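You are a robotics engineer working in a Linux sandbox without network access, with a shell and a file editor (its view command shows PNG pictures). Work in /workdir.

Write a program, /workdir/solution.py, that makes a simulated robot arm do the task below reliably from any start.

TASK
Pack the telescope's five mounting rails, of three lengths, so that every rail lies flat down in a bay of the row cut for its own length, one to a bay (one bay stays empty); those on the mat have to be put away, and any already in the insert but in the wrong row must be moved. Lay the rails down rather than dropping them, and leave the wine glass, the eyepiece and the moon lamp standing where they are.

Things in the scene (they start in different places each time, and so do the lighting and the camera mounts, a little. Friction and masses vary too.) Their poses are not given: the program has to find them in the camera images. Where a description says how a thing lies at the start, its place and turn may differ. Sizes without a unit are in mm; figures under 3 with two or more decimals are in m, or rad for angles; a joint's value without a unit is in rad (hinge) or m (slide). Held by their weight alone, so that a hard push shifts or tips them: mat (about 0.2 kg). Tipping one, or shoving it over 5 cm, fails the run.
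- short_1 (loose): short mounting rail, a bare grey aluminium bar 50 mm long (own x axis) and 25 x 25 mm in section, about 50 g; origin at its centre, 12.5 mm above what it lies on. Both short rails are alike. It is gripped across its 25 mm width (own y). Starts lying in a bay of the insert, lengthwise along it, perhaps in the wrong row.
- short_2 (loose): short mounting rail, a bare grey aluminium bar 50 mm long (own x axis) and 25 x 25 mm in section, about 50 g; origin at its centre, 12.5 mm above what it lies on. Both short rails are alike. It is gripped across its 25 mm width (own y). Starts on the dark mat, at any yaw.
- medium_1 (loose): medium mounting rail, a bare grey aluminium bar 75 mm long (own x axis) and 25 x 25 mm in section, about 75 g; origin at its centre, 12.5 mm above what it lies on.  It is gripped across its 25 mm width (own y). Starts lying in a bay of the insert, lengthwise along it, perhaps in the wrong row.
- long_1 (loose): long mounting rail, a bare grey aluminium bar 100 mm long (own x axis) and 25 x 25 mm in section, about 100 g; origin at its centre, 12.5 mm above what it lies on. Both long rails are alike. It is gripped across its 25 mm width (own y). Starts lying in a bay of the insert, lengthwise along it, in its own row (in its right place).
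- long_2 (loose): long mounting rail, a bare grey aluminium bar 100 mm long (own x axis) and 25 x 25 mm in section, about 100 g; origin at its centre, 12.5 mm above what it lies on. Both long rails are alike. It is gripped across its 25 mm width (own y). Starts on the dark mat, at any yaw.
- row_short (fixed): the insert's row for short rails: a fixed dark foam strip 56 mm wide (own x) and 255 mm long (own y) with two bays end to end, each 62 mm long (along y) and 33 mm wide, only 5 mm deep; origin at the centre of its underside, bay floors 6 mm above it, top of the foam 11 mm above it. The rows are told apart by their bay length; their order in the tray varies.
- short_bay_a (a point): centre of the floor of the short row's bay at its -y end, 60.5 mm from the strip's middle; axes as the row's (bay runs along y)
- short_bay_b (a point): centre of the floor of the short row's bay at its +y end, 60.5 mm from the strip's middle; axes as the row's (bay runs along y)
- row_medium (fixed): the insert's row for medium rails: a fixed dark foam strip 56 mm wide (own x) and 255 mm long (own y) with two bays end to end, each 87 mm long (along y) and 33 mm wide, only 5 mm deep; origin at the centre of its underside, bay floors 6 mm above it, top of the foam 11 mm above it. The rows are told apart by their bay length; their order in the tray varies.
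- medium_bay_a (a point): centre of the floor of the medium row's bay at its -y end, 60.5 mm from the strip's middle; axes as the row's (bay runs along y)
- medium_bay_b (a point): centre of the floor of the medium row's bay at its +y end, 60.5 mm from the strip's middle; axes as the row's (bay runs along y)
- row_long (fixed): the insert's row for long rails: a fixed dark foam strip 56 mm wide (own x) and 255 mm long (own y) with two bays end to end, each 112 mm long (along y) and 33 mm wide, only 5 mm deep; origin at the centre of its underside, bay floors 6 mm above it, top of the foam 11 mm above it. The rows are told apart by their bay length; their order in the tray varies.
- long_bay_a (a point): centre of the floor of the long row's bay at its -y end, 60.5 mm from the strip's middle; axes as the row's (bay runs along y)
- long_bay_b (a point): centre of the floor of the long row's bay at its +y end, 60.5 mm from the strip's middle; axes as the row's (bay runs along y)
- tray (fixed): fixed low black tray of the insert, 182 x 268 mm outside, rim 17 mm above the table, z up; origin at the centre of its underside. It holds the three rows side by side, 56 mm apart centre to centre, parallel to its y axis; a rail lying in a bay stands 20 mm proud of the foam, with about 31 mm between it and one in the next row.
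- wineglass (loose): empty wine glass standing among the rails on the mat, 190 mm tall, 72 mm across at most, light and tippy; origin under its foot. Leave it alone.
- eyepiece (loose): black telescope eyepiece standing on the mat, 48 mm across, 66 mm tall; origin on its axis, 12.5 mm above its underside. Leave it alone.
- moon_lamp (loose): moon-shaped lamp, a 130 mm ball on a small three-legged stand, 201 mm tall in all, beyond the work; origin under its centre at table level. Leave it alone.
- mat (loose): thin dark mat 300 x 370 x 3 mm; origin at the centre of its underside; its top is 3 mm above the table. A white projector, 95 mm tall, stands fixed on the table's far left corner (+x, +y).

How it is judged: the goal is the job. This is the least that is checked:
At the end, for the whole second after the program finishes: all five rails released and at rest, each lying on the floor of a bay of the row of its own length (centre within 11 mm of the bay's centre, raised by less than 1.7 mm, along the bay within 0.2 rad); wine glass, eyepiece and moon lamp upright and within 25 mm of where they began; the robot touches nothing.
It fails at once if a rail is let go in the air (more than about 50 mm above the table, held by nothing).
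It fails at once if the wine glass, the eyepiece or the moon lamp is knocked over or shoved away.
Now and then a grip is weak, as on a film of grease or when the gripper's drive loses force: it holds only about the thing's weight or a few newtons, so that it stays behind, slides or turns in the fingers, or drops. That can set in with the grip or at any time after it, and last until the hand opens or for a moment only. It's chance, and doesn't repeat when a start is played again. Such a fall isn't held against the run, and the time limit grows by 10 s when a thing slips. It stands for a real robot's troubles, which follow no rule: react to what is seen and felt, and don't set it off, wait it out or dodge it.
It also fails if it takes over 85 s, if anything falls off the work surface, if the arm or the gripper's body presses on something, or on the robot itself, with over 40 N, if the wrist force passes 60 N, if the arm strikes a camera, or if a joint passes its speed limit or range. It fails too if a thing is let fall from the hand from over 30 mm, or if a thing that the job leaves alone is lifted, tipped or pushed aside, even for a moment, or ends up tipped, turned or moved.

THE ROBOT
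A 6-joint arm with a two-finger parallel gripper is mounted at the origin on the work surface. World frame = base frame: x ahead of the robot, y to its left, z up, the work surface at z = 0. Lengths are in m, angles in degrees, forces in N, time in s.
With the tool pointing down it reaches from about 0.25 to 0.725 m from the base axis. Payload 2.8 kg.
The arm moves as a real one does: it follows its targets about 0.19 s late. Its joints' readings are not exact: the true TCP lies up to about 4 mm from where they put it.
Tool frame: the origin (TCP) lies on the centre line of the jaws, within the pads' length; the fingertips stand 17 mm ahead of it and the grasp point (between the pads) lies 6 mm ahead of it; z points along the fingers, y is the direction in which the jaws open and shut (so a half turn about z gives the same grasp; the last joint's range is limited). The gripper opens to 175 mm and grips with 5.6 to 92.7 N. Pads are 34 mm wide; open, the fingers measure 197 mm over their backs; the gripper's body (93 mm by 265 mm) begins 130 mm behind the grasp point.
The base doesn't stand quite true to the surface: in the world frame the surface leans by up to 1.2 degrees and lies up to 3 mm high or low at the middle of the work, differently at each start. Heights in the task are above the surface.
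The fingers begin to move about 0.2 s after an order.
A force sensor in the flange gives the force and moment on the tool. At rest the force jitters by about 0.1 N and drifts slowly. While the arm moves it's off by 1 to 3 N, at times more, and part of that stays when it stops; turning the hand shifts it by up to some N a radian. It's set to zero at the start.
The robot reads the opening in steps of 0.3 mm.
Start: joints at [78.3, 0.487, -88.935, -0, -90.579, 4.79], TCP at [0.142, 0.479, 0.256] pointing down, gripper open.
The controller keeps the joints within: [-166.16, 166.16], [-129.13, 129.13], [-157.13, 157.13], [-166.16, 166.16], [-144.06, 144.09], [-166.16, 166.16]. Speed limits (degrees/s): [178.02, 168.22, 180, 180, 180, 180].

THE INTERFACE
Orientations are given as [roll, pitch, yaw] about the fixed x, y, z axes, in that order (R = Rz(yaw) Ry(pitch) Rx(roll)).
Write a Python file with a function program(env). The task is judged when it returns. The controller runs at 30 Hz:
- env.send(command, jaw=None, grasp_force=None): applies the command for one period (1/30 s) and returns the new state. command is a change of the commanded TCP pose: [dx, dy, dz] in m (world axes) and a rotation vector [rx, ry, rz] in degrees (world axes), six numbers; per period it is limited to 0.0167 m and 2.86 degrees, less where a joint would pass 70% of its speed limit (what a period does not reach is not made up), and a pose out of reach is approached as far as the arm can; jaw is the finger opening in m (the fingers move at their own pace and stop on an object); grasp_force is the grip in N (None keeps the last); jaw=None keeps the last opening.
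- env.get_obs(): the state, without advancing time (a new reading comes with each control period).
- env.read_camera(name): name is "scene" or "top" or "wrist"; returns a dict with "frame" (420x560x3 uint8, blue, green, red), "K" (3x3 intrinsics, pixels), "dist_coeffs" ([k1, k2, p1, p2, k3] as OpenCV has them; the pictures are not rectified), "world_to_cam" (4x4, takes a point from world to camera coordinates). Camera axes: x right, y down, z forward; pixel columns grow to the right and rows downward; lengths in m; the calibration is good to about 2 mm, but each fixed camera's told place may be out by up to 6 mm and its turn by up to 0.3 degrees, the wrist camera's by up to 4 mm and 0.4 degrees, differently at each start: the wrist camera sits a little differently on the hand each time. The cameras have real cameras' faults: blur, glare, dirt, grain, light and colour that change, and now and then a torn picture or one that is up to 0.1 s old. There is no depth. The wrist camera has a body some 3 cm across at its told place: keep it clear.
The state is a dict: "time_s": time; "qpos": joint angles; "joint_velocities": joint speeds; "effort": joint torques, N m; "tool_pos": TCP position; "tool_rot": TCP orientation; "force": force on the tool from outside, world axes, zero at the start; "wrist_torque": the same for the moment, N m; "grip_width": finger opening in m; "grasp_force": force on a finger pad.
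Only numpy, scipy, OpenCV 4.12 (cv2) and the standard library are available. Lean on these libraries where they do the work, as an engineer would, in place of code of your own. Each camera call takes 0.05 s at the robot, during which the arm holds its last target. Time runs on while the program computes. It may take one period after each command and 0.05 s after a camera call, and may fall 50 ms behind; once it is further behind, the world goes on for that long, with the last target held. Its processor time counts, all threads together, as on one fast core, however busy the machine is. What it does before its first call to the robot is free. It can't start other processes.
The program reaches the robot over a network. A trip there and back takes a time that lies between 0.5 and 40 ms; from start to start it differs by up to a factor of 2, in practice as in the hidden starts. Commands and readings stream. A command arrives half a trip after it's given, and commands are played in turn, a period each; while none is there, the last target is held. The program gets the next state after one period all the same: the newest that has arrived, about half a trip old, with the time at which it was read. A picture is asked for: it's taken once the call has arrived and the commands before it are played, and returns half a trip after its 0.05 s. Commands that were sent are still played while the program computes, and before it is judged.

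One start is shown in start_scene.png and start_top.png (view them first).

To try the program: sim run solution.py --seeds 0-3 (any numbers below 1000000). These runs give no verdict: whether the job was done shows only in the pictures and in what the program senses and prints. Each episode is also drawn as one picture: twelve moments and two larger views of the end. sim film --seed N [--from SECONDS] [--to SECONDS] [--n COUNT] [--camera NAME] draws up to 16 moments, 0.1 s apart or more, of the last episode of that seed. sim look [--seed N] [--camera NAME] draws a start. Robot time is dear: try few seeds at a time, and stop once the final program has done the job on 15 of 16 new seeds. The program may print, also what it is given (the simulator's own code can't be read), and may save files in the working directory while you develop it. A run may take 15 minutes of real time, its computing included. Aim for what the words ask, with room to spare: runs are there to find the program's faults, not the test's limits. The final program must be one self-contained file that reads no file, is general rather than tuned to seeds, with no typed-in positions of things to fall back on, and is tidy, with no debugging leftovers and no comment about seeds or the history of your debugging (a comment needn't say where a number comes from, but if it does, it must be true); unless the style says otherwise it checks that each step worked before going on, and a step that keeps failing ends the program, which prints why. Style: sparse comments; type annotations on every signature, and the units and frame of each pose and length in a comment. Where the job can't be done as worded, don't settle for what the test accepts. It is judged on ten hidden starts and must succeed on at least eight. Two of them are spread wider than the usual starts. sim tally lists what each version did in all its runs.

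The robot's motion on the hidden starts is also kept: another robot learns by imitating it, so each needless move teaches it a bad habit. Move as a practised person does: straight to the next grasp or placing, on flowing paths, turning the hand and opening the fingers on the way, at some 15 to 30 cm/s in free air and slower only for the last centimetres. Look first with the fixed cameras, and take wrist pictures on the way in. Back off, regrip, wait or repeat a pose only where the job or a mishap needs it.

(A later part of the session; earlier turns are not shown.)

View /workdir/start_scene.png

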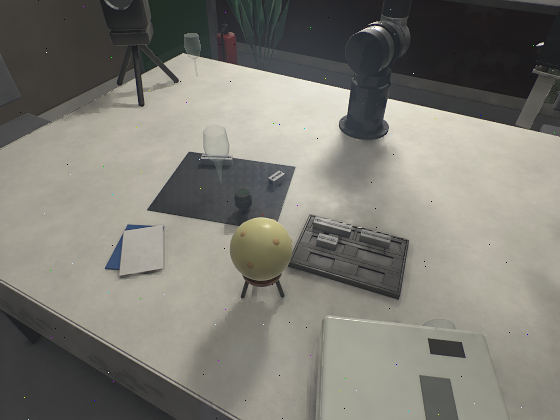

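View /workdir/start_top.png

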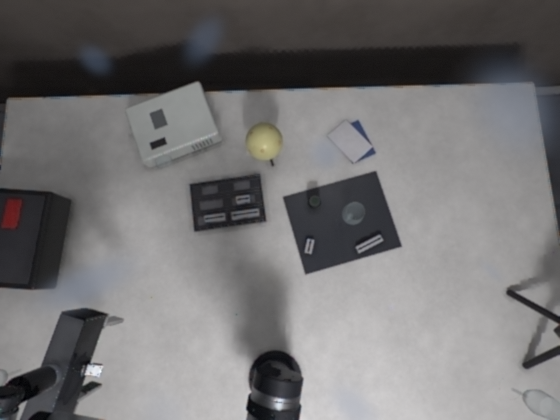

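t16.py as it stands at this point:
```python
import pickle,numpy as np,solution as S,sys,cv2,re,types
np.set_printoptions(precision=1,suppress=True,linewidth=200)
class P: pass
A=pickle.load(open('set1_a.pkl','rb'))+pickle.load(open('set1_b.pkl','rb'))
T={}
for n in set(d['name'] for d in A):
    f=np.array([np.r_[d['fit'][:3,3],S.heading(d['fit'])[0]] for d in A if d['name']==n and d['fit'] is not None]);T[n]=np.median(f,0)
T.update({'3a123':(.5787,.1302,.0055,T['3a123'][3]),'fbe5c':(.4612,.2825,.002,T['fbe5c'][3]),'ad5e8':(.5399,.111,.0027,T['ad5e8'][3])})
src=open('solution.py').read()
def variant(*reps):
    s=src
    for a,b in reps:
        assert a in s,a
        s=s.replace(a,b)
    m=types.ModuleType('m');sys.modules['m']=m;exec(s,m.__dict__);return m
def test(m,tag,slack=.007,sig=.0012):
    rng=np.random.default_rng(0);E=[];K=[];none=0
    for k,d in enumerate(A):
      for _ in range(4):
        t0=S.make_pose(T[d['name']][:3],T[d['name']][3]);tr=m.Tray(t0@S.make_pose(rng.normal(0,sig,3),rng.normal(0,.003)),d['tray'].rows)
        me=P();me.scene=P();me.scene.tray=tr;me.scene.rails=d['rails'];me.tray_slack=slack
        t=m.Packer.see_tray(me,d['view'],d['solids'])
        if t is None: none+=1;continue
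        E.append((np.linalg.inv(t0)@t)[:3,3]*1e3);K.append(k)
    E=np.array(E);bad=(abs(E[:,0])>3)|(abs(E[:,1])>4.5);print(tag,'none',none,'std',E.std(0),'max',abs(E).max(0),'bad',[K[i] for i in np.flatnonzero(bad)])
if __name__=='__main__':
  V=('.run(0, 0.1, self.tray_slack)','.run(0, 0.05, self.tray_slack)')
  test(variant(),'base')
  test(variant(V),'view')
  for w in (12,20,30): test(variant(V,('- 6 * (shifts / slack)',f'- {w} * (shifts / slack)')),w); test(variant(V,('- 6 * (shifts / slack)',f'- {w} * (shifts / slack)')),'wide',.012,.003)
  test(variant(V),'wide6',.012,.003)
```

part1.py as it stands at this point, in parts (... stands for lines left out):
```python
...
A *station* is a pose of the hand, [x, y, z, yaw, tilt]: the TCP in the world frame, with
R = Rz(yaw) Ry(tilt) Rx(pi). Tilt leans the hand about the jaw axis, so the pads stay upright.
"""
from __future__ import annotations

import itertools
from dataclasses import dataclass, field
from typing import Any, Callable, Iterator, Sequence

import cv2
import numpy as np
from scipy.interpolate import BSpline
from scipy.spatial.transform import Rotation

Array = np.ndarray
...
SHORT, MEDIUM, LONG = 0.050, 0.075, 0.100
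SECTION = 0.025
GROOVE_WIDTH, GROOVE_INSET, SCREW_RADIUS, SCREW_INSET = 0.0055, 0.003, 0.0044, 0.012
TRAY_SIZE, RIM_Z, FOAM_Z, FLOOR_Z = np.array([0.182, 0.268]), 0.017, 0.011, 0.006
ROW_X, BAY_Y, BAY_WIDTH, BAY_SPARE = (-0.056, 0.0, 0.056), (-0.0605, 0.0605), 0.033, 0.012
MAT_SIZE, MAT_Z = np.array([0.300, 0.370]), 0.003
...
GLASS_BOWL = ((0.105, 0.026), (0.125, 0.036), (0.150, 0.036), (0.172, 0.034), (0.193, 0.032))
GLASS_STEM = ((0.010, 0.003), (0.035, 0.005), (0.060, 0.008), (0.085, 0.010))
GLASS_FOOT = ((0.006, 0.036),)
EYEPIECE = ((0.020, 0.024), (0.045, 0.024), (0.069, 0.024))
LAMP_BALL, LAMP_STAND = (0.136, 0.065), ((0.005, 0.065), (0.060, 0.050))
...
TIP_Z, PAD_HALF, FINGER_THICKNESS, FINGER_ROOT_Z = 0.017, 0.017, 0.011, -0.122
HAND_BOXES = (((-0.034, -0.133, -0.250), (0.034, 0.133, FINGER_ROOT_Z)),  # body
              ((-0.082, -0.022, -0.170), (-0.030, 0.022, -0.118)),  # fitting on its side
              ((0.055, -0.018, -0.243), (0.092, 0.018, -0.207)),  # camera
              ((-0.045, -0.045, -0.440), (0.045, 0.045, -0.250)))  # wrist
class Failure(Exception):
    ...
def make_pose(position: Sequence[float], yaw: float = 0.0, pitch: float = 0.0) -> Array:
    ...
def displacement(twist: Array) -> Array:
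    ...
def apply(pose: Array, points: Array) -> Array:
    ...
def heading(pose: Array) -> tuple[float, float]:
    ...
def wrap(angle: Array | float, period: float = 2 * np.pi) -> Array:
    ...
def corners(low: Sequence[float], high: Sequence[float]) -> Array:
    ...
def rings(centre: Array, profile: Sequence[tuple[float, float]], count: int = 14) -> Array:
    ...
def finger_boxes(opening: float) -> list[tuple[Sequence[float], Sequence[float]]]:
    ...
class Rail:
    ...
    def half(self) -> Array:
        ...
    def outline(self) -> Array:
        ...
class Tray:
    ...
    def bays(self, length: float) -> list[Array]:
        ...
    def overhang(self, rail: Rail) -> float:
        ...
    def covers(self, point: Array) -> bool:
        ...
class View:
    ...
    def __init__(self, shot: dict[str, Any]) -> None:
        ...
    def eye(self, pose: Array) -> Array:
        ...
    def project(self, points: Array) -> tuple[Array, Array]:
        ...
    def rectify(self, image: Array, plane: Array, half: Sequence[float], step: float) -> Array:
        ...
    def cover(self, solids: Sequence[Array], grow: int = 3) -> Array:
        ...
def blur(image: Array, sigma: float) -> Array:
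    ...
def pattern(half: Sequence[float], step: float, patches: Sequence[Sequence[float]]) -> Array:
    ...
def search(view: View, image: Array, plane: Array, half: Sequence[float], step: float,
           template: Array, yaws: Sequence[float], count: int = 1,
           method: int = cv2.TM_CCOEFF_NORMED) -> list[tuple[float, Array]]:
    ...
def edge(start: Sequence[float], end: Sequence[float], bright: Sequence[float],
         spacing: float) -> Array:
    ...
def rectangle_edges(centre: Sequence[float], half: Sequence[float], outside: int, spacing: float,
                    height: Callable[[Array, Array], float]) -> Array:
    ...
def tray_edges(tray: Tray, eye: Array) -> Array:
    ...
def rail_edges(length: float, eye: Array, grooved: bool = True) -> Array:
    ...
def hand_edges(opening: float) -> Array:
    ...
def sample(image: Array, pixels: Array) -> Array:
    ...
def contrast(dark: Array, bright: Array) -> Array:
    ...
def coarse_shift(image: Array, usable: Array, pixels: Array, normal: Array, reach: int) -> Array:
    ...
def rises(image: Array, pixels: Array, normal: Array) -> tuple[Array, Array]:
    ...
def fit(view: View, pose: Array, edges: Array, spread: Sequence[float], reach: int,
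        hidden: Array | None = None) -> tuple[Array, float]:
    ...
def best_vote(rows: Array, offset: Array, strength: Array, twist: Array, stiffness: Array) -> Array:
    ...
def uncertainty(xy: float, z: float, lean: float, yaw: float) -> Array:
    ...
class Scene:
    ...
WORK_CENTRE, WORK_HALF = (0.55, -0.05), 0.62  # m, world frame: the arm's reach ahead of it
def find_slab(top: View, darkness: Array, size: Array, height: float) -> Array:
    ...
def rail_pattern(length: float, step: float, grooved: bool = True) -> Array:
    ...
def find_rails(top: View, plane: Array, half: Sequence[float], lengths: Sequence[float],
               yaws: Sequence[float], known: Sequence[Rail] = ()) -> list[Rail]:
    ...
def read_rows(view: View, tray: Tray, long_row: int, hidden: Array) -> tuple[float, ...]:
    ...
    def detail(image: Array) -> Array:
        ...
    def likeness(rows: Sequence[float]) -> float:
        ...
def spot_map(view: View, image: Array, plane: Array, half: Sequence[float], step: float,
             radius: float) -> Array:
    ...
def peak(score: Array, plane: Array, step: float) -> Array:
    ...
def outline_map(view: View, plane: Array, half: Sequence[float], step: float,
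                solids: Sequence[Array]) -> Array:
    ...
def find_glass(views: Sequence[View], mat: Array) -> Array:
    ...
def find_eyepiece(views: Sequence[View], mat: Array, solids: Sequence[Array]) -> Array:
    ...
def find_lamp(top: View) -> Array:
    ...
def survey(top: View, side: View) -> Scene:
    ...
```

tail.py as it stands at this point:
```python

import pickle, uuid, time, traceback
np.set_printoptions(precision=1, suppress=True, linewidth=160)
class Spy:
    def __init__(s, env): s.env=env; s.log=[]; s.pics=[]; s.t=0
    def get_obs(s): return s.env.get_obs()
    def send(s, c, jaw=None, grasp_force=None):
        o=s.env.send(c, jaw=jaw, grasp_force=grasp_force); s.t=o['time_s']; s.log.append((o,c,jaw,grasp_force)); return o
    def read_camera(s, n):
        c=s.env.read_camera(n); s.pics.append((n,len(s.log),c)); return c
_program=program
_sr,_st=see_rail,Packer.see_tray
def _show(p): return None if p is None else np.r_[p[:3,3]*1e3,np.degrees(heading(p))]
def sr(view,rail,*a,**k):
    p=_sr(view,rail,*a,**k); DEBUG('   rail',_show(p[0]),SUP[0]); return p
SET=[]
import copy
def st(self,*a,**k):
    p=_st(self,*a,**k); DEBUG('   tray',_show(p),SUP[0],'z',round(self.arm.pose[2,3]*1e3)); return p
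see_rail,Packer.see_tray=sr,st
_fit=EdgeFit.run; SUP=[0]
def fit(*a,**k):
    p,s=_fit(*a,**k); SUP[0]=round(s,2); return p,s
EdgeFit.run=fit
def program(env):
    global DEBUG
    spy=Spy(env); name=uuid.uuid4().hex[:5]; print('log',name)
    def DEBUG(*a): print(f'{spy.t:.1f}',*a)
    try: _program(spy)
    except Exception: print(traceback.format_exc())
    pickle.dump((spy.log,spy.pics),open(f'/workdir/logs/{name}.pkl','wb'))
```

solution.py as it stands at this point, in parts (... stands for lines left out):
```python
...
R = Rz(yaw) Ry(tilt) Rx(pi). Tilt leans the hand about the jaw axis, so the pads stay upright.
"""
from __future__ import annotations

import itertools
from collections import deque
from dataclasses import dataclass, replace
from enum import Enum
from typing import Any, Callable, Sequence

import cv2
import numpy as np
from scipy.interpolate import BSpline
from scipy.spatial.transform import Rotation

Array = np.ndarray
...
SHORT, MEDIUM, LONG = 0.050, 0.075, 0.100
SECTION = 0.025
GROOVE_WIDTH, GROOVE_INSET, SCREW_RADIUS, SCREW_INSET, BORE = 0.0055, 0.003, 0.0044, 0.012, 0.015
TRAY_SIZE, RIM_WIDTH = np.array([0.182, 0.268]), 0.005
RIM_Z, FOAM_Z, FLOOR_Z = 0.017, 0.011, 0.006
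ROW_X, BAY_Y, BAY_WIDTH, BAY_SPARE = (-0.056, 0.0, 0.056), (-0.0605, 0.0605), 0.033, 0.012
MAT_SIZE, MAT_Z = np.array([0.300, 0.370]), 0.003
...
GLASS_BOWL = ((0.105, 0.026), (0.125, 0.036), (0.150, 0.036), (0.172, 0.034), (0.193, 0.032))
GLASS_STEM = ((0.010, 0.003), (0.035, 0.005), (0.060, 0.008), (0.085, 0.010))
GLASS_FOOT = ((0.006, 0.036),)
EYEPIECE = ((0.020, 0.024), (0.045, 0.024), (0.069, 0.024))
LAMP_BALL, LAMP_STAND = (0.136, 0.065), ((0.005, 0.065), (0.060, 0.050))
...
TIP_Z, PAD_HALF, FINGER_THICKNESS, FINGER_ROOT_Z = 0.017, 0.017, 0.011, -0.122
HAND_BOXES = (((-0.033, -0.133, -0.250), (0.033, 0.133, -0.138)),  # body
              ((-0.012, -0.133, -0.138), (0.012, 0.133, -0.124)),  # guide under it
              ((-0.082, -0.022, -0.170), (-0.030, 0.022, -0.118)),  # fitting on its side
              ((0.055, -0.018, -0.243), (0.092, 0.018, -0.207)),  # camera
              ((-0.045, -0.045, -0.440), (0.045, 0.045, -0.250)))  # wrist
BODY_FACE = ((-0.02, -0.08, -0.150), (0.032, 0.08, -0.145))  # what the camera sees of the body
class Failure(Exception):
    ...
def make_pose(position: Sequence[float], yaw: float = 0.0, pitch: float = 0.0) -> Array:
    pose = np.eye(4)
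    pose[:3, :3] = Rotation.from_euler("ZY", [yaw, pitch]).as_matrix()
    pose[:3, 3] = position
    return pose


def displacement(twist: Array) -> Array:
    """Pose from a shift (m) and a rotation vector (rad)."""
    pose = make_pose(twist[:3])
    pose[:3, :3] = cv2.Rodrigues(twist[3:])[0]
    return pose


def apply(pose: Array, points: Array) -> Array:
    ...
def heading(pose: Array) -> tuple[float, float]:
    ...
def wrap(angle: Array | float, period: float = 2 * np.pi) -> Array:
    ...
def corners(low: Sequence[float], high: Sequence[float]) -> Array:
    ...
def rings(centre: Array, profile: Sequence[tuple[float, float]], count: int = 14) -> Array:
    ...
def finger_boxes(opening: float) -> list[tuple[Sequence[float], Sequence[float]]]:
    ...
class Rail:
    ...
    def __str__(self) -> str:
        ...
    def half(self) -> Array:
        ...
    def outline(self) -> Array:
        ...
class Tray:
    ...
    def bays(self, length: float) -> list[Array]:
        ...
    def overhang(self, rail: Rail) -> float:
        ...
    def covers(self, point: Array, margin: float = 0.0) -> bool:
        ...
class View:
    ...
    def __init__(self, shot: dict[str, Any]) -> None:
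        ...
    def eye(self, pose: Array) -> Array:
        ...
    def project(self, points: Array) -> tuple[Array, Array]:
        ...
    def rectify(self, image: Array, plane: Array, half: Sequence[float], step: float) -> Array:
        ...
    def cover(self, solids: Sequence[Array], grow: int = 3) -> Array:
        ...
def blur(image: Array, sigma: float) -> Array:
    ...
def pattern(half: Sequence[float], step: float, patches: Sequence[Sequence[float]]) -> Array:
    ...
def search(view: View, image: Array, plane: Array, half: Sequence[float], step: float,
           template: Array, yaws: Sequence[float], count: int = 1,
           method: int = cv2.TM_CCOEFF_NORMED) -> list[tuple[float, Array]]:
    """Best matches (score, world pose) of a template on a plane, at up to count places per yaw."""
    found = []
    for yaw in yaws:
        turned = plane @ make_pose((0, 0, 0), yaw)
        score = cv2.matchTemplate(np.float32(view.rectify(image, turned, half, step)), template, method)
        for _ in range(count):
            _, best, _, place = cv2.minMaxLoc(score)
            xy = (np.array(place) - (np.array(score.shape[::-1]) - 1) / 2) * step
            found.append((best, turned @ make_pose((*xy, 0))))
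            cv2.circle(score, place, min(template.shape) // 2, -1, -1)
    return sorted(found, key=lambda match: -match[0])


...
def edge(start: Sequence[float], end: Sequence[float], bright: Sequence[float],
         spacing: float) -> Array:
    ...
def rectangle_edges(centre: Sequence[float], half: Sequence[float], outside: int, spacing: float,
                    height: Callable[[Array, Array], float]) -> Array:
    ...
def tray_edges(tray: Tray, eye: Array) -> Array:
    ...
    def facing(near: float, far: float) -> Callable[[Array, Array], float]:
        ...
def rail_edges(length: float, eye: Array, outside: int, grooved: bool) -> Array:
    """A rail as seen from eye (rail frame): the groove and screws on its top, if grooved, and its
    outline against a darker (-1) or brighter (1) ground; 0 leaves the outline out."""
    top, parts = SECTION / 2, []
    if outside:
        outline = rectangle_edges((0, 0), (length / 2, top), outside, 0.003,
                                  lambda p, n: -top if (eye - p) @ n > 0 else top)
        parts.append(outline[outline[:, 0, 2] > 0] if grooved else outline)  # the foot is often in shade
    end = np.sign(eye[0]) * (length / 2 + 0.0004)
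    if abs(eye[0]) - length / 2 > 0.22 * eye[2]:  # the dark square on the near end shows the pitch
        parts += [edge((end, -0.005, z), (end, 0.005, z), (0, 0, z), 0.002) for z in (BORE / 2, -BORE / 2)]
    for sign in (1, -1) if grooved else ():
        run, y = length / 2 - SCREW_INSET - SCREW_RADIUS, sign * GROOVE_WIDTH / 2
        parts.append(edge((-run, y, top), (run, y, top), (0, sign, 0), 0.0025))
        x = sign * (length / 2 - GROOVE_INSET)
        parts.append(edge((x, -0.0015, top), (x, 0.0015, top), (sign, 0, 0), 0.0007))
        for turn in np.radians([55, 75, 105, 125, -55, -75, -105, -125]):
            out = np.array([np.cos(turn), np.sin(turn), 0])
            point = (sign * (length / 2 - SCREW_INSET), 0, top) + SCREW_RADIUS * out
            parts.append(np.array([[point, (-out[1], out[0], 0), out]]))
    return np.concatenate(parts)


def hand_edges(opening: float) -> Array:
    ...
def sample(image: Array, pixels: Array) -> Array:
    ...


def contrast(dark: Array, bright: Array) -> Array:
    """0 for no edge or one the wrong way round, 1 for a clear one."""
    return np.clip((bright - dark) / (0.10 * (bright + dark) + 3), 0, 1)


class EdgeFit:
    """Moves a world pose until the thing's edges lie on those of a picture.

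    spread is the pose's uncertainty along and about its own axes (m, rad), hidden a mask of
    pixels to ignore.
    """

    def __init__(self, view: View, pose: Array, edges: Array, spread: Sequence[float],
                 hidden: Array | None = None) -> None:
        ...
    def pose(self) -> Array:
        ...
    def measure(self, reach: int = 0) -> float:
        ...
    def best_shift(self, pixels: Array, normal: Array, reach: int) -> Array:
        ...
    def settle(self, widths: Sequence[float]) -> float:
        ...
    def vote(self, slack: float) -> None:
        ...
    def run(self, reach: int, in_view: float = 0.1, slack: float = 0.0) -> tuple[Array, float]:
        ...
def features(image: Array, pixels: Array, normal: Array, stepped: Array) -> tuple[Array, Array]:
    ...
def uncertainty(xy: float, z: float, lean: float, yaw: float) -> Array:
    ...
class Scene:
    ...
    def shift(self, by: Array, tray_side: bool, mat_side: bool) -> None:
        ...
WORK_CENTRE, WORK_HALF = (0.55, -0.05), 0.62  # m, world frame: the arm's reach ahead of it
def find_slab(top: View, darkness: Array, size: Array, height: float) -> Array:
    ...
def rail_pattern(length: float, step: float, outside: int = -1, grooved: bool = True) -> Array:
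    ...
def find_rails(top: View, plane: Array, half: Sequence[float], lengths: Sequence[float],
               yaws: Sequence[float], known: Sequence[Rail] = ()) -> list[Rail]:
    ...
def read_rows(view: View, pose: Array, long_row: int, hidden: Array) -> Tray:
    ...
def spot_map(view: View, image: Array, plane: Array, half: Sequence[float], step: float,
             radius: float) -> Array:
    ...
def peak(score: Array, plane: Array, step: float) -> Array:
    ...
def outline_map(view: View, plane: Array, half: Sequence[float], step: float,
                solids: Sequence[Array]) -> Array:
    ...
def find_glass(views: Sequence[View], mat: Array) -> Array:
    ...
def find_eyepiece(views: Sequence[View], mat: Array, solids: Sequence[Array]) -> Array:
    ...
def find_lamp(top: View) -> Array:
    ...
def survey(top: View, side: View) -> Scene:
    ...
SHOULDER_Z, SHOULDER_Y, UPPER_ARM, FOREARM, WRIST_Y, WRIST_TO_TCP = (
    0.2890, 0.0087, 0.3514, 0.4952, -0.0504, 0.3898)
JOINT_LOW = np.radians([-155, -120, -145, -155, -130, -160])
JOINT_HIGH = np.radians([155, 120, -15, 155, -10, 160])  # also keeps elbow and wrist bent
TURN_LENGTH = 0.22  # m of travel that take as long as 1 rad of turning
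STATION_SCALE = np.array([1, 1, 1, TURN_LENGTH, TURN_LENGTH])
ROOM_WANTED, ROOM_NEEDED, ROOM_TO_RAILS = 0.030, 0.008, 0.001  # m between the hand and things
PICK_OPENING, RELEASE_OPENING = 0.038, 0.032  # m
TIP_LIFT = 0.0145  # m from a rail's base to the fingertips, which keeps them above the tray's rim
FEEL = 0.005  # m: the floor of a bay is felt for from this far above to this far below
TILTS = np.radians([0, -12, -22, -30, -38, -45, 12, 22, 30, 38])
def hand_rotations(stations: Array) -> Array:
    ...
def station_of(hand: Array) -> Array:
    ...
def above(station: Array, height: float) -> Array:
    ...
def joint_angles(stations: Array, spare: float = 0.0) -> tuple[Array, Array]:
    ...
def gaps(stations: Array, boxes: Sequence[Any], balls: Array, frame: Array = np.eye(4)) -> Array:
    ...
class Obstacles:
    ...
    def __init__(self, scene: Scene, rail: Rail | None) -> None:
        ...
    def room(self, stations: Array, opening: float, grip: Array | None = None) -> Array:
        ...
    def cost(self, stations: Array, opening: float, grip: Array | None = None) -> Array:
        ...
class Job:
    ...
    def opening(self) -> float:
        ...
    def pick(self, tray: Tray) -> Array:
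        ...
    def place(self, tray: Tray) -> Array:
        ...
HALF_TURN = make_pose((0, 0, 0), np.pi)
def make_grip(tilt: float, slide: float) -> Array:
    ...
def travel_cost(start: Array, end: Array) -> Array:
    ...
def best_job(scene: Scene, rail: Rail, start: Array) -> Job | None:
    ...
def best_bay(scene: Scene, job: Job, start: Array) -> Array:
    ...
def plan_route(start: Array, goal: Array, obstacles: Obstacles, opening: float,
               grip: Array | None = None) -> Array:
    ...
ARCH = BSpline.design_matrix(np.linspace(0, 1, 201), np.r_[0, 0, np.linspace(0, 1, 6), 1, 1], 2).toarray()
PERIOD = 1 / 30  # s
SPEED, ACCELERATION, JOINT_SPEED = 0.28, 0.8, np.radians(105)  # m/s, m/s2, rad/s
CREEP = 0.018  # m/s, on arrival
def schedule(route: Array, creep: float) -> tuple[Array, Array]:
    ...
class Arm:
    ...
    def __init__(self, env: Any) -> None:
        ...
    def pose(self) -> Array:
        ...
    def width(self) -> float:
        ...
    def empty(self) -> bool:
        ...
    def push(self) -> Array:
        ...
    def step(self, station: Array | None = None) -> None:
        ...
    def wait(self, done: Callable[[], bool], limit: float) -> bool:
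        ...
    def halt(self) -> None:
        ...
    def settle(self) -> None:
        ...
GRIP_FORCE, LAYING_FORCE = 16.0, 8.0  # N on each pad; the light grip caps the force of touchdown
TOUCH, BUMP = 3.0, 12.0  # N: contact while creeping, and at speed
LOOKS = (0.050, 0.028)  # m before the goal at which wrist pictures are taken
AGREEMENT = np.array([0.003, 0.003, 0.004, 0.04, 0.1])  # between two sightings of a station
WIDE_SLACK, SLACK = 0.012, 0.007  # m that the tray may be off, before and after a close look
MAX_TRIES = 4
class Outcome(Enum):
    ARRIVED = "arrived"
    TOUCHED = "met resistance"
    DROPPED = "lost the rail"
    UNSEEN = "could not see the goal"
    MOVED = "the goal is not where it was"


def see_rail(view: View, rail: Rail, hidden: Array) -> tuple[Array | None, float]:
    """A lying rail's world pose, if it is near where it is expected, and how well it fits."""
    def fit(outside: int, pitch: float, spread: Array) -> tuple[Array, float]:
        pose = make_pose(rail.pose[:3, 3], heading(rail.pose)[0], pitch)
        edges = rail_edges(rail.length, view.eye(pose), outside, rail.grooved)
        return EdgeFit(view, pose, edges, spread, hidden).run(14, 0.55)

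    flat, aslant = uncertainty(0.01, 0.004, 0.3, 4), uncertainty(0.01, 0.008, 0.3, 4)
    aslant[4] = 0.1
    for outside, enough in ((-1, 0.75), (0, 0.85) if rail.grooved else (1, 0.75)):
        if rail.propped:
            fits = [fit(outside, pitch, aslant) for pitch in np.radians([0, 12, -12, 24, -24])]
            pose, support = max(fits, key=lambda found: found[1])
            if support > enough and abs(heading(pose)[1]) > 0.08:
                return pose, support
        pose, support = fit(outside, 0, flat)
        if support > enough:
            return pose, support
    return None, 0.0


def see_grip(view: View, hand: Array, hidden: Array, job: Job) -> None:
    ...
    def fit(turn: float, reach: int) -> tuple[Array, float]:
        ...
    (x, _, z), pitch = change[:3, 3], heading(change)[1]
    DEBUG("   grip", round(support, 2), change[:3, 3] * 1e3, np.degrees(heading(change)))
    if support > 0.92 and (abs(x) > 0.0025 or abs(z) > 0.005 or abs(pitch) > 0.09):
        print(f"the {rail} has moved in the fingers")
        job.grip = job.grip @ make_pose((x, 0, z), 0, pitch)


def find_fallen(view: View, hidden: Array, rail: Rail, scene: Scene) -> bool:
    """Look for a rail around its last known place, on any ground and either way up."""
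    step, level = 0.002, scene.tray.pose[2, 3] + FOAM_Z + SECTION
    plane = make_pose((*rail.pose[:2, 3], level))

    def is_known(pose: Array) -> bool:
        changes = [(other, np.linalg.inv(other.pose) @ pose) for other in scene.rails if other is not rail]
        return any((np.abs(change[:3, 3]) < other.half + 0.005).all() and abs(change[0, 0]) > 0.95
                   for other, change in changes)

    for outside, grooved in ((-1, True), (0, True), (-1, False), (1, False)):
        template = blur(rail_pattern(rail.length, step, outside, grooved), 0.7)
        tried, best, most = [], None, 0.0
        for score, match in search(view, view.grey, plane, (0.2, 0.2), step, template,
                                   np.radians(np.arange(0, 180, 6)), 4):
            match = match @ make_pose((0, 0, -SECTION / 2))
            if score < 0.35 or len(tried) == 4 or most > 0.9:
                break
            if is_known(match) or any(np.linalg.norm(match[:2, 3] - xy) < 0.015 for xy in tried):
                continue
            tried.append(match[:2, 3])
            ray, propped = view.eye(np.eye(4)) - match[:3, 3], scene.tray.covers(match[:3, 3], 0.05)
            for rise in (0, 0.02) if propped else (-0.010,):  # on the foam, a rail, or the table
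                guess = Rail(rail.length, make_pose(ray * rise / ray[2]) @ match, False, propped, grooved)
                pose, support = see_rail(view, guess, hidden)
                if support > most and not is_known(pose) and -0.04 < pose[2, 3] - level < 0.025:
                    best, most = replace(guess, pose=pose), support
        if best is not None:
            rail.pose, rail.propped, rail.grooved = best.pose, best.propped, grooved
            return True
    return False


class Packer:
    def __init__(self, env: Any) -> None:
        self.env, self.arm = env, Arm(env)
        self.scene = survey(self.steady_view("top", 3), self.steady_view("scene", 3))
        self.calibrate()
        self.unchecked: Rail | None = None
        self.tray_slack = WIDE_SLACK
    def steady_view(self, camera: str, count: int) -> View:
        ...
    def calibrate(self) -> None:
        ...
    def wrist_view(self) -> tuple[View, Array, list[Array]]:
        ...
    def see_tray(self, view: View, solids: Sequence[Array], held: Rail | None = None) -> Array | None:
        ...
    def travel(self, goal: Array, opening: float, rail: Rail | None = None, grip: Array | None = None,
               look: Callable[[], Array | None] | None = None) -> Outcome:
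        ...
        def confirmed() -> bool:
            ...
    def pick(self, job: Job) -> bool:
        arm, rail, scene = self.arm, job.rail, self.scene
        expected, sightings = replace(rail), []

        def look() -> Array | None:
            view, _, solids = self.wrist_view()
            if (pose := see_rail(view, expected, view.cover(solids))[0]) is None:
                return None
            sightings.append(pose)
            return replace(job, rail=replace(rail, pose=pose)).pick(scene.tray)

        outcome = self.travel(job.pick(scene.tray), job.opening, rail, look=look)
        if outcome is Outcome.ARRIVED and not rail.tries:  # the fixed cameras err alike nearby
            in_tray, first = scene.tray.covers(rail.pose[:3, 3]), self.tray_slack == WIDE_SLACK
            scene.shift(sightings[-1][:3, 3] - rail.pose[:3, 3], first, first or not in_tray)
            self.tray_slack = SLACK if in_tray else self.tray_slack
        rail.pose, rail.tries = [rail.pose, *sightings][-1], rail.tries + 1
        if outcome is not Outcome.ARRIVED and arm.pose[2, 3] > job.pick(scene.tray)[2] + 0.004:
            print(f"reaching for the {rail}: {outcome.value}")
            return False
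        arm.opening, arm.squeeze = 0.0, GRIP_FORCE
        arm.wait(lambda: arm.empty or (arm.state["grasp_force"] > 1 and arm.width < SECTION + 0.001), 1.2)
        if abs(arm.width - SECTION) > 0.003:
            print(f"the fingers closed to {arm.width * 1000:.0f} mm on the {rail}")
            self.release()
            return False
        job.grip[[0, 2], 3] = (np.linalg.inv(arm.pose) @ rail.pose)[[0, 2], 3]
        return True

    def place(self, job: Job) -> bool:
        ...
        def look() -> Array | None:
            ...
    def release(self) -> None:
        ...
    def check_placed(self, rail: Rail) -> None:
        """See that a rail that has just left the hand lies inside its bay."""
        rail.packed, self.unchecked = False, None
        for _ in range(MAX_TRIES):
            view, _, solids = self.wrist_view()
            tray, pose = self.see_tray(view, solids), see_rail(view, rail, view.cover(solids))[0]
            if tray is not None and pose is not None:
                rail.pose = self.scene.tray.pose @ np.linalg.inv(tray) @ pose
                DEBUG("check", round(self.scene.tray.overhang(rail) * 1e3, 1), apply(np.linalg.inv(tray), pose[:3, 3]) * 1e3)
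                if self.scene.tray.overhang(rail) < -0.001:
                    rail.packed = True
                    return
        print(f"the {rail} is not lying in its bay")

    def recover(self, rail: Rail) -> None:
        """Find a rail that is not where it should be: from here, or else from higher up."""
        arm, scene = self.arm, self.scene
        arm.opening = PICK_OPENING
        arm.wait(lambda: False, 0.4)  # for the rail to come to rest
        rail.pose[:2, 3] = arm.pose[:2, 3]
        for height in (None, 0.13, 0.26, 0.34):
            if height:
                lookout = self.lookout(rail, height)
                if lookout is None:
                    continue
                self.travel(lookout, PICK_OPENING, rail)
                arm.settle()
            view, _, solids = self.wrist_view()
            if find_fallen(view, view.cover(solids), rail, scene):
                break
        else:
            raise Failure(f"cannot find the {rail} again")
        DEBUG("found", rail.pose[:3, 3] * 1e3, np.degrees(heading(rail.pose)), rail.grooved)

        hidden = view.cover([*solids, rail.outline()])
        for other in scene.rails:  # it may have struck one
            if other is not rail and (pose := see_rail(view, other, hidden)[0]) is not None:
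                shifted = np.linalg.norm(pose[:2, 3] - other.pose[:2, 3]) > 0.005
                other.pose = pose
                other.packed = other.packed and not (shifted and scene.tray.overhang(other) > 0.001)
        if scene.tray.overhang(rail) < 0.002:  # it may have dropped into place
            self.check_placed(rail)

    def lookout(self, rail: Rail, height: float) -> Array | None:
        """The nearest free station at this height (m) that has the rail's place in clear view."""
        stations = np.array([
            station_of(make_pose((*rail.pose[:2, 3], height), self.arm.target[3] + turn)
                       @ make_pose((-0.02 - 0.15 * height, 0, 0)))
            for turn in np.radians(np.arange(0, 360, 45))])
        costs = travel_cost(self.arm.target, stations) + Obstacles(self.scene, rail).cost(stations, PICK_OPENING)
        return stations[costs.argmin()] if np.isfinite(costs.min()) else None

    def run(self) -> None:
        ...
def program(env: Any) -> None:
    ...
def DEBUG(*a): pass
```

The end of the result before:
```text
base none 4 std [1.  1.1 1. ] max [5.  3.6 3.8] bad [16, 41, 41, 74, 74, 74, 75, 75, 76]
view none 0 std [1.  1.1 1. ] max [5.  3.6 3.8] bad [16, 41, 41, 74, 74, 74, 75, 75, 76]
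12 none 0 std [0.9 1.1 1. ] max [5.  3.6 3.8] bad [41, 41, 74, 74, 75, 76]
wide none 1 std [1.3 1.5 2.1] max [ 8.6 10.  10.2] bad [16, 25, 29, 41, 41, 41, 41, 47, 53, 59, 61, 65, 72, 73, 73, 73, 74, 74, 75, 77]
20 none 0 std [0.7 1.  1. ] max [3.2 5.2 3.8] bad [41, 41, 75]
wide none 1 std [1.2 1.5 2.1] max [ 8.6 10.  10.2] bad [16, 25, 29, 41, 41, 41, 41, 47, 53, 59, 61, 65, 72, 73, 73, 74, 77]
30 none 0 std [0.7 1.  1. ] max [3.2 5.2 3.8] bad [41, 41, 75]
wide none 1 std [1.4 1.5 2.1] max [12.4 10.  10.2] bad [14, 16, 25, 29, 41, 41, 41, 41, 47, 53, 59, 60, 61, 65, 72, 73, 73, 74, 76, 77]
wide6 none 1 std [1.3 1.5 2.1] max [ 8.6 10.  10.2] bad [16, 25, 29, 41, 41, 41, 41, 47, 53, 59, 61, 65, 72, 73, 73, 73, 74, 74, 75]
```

```bash
cd /workdir && sed -i 's/- 6 \* (shifts \/ slack)/- 20 * (shifts \/ slack)/; s/\.run(0, 0\.1, self\.tray_slack)/.run(0, 0.05, self.tray_slack)/' solution.py && cat > t17.py <<'E'
from t16 import *
m=variant();rng=np.random.default_rng(0);n=0
for k,d in enumerate(A):
  for _ in range(4):
    t0=S.make_pose(T[d['name']][:3],T[d['name']][3]);e=rng.normal(0,(.002,.002,.004));tr=m.Tray(t0@S.make_pose(e,rng.normal(0,.005)),d['tray'].rows)
    me=P();me.scene=P();me.scene.tray=tr;me.scene.rails=d['rails'];me.tray_slack=.012
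    t=m.Packer.see_tray(me,d['view'],d['solids']);n+=1
    if t is None: print(k,'none');continue
    r=(np.linalg.inv(t0)@t)[:3,3]*1e3
    if abs(r[0])>3 or abs(r[1])>4.5 or abs(r[2])>5: print(k,d['name'],round(d['t'],1),e*1e3,r,'tilt',round(np.degrees(np.arccos(-d['view'].to_camera[2,2]))))
print(n)
E
export OMP_NUM_THREADS=1 OPENBLAS_NUM_THREADS=1; python3 t17.py
```

```text
0 3a123 2.9 [-4.7 -0.4 -5. ] [ 3.  -2.  -5.1] tilt 12
1 3a123 5.4 [-0.9  0.4 -4. ] [ 0.9  0.7 -5.1] tilt 11
2 3a123 5.7 [ 0.5 -0.6  5.8] [ 1.8 -1.3  5.6] tilt 12
4 3a123 7.9 [ 2.  -1.2  7.3] [ 1.9 -1.4  5.3] tilt 12
8 3a123 13.7 [ 2.8  2.3 -9.5] [ 4.3 -2.5 -8.6] tilt 24
14 3a123 28.1 [ -3.5  -1.9 -12.4] [ -4.   -2.3 -10.5] tilt 24
16 3a123 30.1 [-2.8 -1.7 11. ] [ 2.  2. 10.] tilt 24
17 fbe5c 2.2 [ 0.1 -1.5 -5.1] [ 1.7 -1.4 -5.3] tilt 12
21 fbe5c 6.8 [ 3.4  1.2 -6.1] [ 2.  -0.9 -5.2] tilt 12
27 fbe5c 22.9 [ 1.9  1.1 -0.6] [ 2.5  1.1 -5.4] tilt 12
27 fbe5c 22.9 [ 2.2  2.6 -2.2] [ 2.8  1.3 -6.2] tilt 12
29 fbe5c 25.5 [ -0.6  -0.7 -10. ] [ 3.4 -2.9 -9.7] tilt 12
29 fbe5c 25.5 [ -0.8  -0.5 -15.6] [  4.1  -2.7 -11.8] tilt 12
31 ad5e8 2.7 [ 2.6  0.9 -6.8] [ 1.6 -1.9 -5.5] tilt 12
41 ad5e8 20.8 [ 1.5 -1.4 -2.7] [-3.1  0.1 -2.3] tilt 26
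41 none
41 ad5e8 20.8 [-1.5  2.2 -0.6] [-3.1  1.  -0.4] tilt 26
41 ad5e8 20.8 [-2.   0.7 -0.6] [-3.3  0.8 -0.6] tilt 26
43 ad5e8 21.3 [  2.5   1.  -10.1] [-0.2 -2.9 -7.6] tilt 26
61 b3ca9 24.8 [  1.5  -2.8 -10.6] [ -4.4  -1.9 -10.6] tilt 33
62 b3ca9 24.8 [-0.9 -0.3 -5.7] [-3.2 -4.4 -6. ] tilt 33
64 b3ca9 24.8 [ 0.8  0.3 -5. ] [-2.9 -3.8 -5.2] tilt 33
65 b3ca9 26.9 [ 2.2 -1.7 -2.3] [ 4.7 -2.1 -2.5] tilt 33
65 b3ca9 26.9 [3.8 0.7 0.8] [5.8 0.5 0.6] tilt 33
73 7cc20 20.7 [ 3.6 -2.2 -1.9] [ 4.   1.  -2.1] tilt 26
74 7cc20 22.6 [-1.8  1.7 -0.1] [ 5.   1.1 -0.6] tilt 26
74 7cc20 22.6 [ 3.  -1.   6.6] [ 2.4 -2.   5.3] tilt 26
74 7cc20 22.6 [-1.6 -3.2 -3. ] [ 3.8 -3.2 -3.5] tilt 26
75 7cc20 22.6 [ 0.5 -1.3 -3.6] [ 3.6  2.5 -4.1] tilt 26
320
```

```bash
cd /workdir && python3 - <<'E'
import pickle,collections,solution as S
c=collections.Counter()
for n,sc in pickle.load(open('scenes.pkl','rb')).items(): c[tuple(r.packed for r in sc.rails)]+=1
print(c)
E
```

```text
Counter({(True, False, False, False, False): 41, (True, True, False, False, False): 39})
```

```bash
cd /workdir && python3 - <<'E'
s=open('solution.py').read()
def rep(a,b,n=1):
    global s
    assert s.count(a)==n,(a,s.count(a))
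    s=s.replace(a,b)
rep('''           template: Array, yaws: Sequence[float], count: int = 1,
           method: int = cv2.TM_CCOEFF_NORMED) -> list[tuple[float, Array]]:''','''           template: Array, yaws: Sequence[float], count: int = 1, method: int = cv2.TM_CCOEFF_NORMED,
           prepare: Callable[[Array], Array] = np.float32) -> list[tuple[float, Array]]:''')
rep('cv2.matchTemplate(np.float32(view.rectify(image, turned','cv2.matchTemplate(prepare(view.rectify(image, turned')
rep('min(template.shape) // 2','min(template.shape[:2]) // 2')
rep('''class EdgeFit:''','''def slopes(image: Array) -> Array:
    """Contrast of the steps up and down along x and along y, as four channels."""
    left, right, up, down = (np.roll(image, by, axis) for axis in (1, 0) for by in (1, -1))
    return np.dstack([contrast(left, right), contrast(right, left), contrast(up, down), contrast(down, up)])


class EdgeFit:''')
rep('(length / 2, top), outside, 0.003,','(length / 2, top), outside, length / 20,')
rep('(0, sign, 0), 0.0025))','(0, sign, 0), length / 25))')
rep('(0, 0.85) if rail.grooved else (1, 0.75)):','(0, 0.85)) if rail.grooved else ((-1, 0.85), (1, 0.85)):')
a=s.index('def find_fallen(');b=s.index('class Packer:')
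s=s[:a]+'''def find_fallen(view: View, hidden: Array, rail: Rail, scene: Scene, near: Array) -> bool:
    """Look for a rail where it lay, then around a world point: on any ground, and any side up."""
    step, level = 0.002, scene.tray.pose[2, 3] + FOAM_Z + SECTION

    def is_known(pose: Array) -> bool:
        others = [(other, np.linalg.inv(other.pose) @ pose) for other in scene.rails if other is not rail]
        return any((np.abs(change[:3, 3]) < other.half + 0.005).all() and abs(change[0, 0]) > 0.95
                   for other, change in others)

    def guesses() -> Iterator[tuple[Array, bool]]:
        yield rail.pose, rail.grooved
        for outside, grooved in ((-1, True), (0, True), (-1, False), (1, False)):
            template = slopes(100 + 20 * rail_pattern(rail.length, step, outside, grooved))
            tried = []
            for score, top in search(view, view.grey, make_pose((*near[:2], level)), (0.2, 0.2), step,
                                     template / template.sum(), np.radians(np.arange(0, 180, 5)), 6,
                                     cv2.TM_CCORR, slopes):
                pose = top @ make_pose((0, 0, -SECTION / 2))
                if score < 0.35 or len(tried) == 5:
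                    break
                if not is_known(pose) and all(np.linalg.norm(pose[:2, 3] - xy) > 0.008 for xy in tried):
                    tried.append(pose[:2, 3])
                    ray = view.eye(np.eye(4)) - pose[:3, 3]
                    for rise in (-0.006, 0.020):  # on the ground, or on another rail
                        yield make_pose(ray * rise / ray[2]) @ pose, grooved

    for pose, grooved in guesses():
        propped = scene.tray.covers(pose[:3, 3], rail.length / 2)
        pose = see_rail(view, Rail(rail.length, pose, False, propped, grooved), hidden)
        if pose is not None and not is_known(pose) and -0.04 < pose[2, 3] - level < 0.025:
            rail.pose, rail.propped, rail.grooved = pose, propped, grooved
            return True
    return False


'''+s[b:]
rep('from typing import Any, Callable, Sequence','from typing import Any, Callable, Iterator, Sequence')
rep('''hidden: Array) -> tuple[Array | None, float]:
    """A lying rail's world pose, if it is near where it is expected, and how well it fits."""''','''hidden: Array) -> Array | None:
    """A lying rail's world pose, if it is near where it is expected."""''')
rep('''> 0.08:
                return pose, support''','''> 0.08:
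                return pose''')
rep('''            return pose, support
    return None, 0.0''','''            return pose
    return None''')
rep('view.cover(solids))[0]','view.cover(solids))',2)
rep('see_rail(view, other, hidden)[0])','see_rail(view, other, hidden))')
rep('''@ rail.pose)[[0, 2], 3]
''','''@ rail.pose)[[0, 2], 3]
        rail.pose = arm.pose @ job.grip
''')
rep('''        rail.pose[:2, 3] = arm.pose[:2, 3]
''','''        near = arm.pose[:3, 3]
''')
rep('lookout = self.lookout(rail, height)','lookout = self.lookout(rail, (*near[:2], height))')
rep('find_fallen(view, view.cover(solids), rail, scene)','find_fallen(view, view.cover(solids), rail, scene, near)')
rep('''    def lookout(self, rail: Rail, height: float) -> Array | None:
        """The nearest free station at this height (m) that has the rail's place in clear view."""''','''    def lookout(self, rail: Rail, point: Sequence[float]) -> Array | None:
        """The nearest free station by a world point that has the ground under it in clear view."""''')
rep('make_pose((*rail.pose[:2, 3], height), self.arm','make_pose(point, self.arm')
rep('-0.02 - 0.15 * height','-0.02 - 0.15 * point[2]')
open('solution.py','w').write(s)
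t=open('tail.py').read().replace("_show(p[0])","_show(p)");open('tail.py','w').write(t)
E
cat > t18.py <<'E'
import pickle,numpy as np,solution as S,copy,time
np.set_printoptions(precision=1,suppress=True,linewidth=160)
show=lambda p:np.r_[p[:3,3]*1e3,np.degrees(S.heading(p))]
R=[];F=[]
for n in 'ab':
    g,f,r=pickle.load(open(f'set2_{n}.pkl','rb'));R+=r;F+=f
for f in F:
    for lost in (0,1):
        r=S.Rail(f['rail'].length,f['rail'].pose.copy());sc=f['scene'];sc2=copy.copy(sc);sc2.rails=[S.Rail(x.length,x.pose) for x in sc.rails if x is not f['rail']]+[r]
        near=r.pose[:3,3].copy();r.pose[0,3]+=lost*.1;t=time.time()
        print(S.find_fallen(f['view'],f['hidden'],r,sc2,near),show(r.pose),r.grooved,round(time.time()-t,2))
rng=np.random.default_rng(0);E=[];sup=[]
run=S.EdgeFit.run
def rr(s,*a): p,q=run(s,*a);sup.append(q);return p,q
S.EdgeFit.run=rr
for k,g in enumerate(R):
    r=S.Rail(g['rail'].length,g['rail'].pose);true=S.see_rail(g['view'],r,g['hidden'])
    if true is None: continue
    old=g['fit'][0];s0=sup[-1]
    for _ in range(6):
        r.pose=true@S.make_pose(rng.normal(0,(.004,.004,.004)),rng.normal(0,.025));p=S.see_rail(g['view'],r,g['hidden'])
        if p is None: print(k,r,'none',show(np.linalg.inv(true)@r.pose));continue
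        e=show(np.linalg.inv(true)@p);E.append(e)
        if abs(e[0])>2 or abs(e[1])>1.2 or abs(e[2])>3.5: print(k,r,'off',e,round(sup[-1],2),round(s0,2))
    # blind search
    sc=S.Scene(S.Tray(S.make_pose((5,5,true[2,3]-.0185)),(1,2,3)),[r],0,0,0);r.pose=S.make_pose((0.2,0.6,0))
    t=time.time();ok=S.find_fallen(g['view'],g['hidden'],r,sc,true[:3,3]+rng.normal(0,.04,3));e=show(np.linalg.inv(true)@r.pose)
    if not ok or abs(e[:3]).max()>4: print(k,r,'blind',ok,e,r.grooved,round(time.time()-t,2))
print(np.std(E,0))
E
export OMP_NUM_THREADS=1 OPENBLAS_NUM_THREADS=1; python3 t18.py
```

```text
True [ 601.8 -231.8   13.2   27.2   -0.1] True 0.0
True [ 602.  -231.7   13.8   27.2   -0.1] True 0.24
True [707.7 -96.7  13.4 -11.3  -0. ] True 0.0
True [707.7 -96.7  13.9 168.7   0. ] True 0.24
True [707.6 -96.1  13.1 -11.3  -0. ] True 0.0
True [707.6 -96.   13.8 168.7   0. ] True 0.23
0 50 mm rail off [ 1.   0.   3.6  0.  -0. ] 0.98 1.0
24 50 mm rail off [ 1.2  0.   4.3  0.2 -0. ] 0.94 0.94
24 50 mm rail off [ 1.   0.   3.5  0.1 -0. ] 0.93 0.94
33 50 mm rail blind True [124.9  -0.1   5.9  -0.1   0. ] True 0.23
40 50 mm rail off [-1.5 -0.  -3.9 -0.   0.1] 0.96 0.96
55 50 mm rail off [-1.2 -0.  -4.6  0.1  0. ] 0.95 0.95
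58 50 mm rail off [ 1.7  0.   6.5 -0.  -0. ] 0.92 0.94
58 50 mm rail off [ 1.3 -0.   5.3  0.1 -0. ] 0.93 0.94
58 50 mm rail off [ 1.2 -0.   4.7  0.2 -0. ] 0.92 0.94
58 50 mm rail off [ 1.6  0.   6.4 -0.1 -0. ] 0.92 0.94
[0.4 0.1 1.3 0.1 0. ]
```

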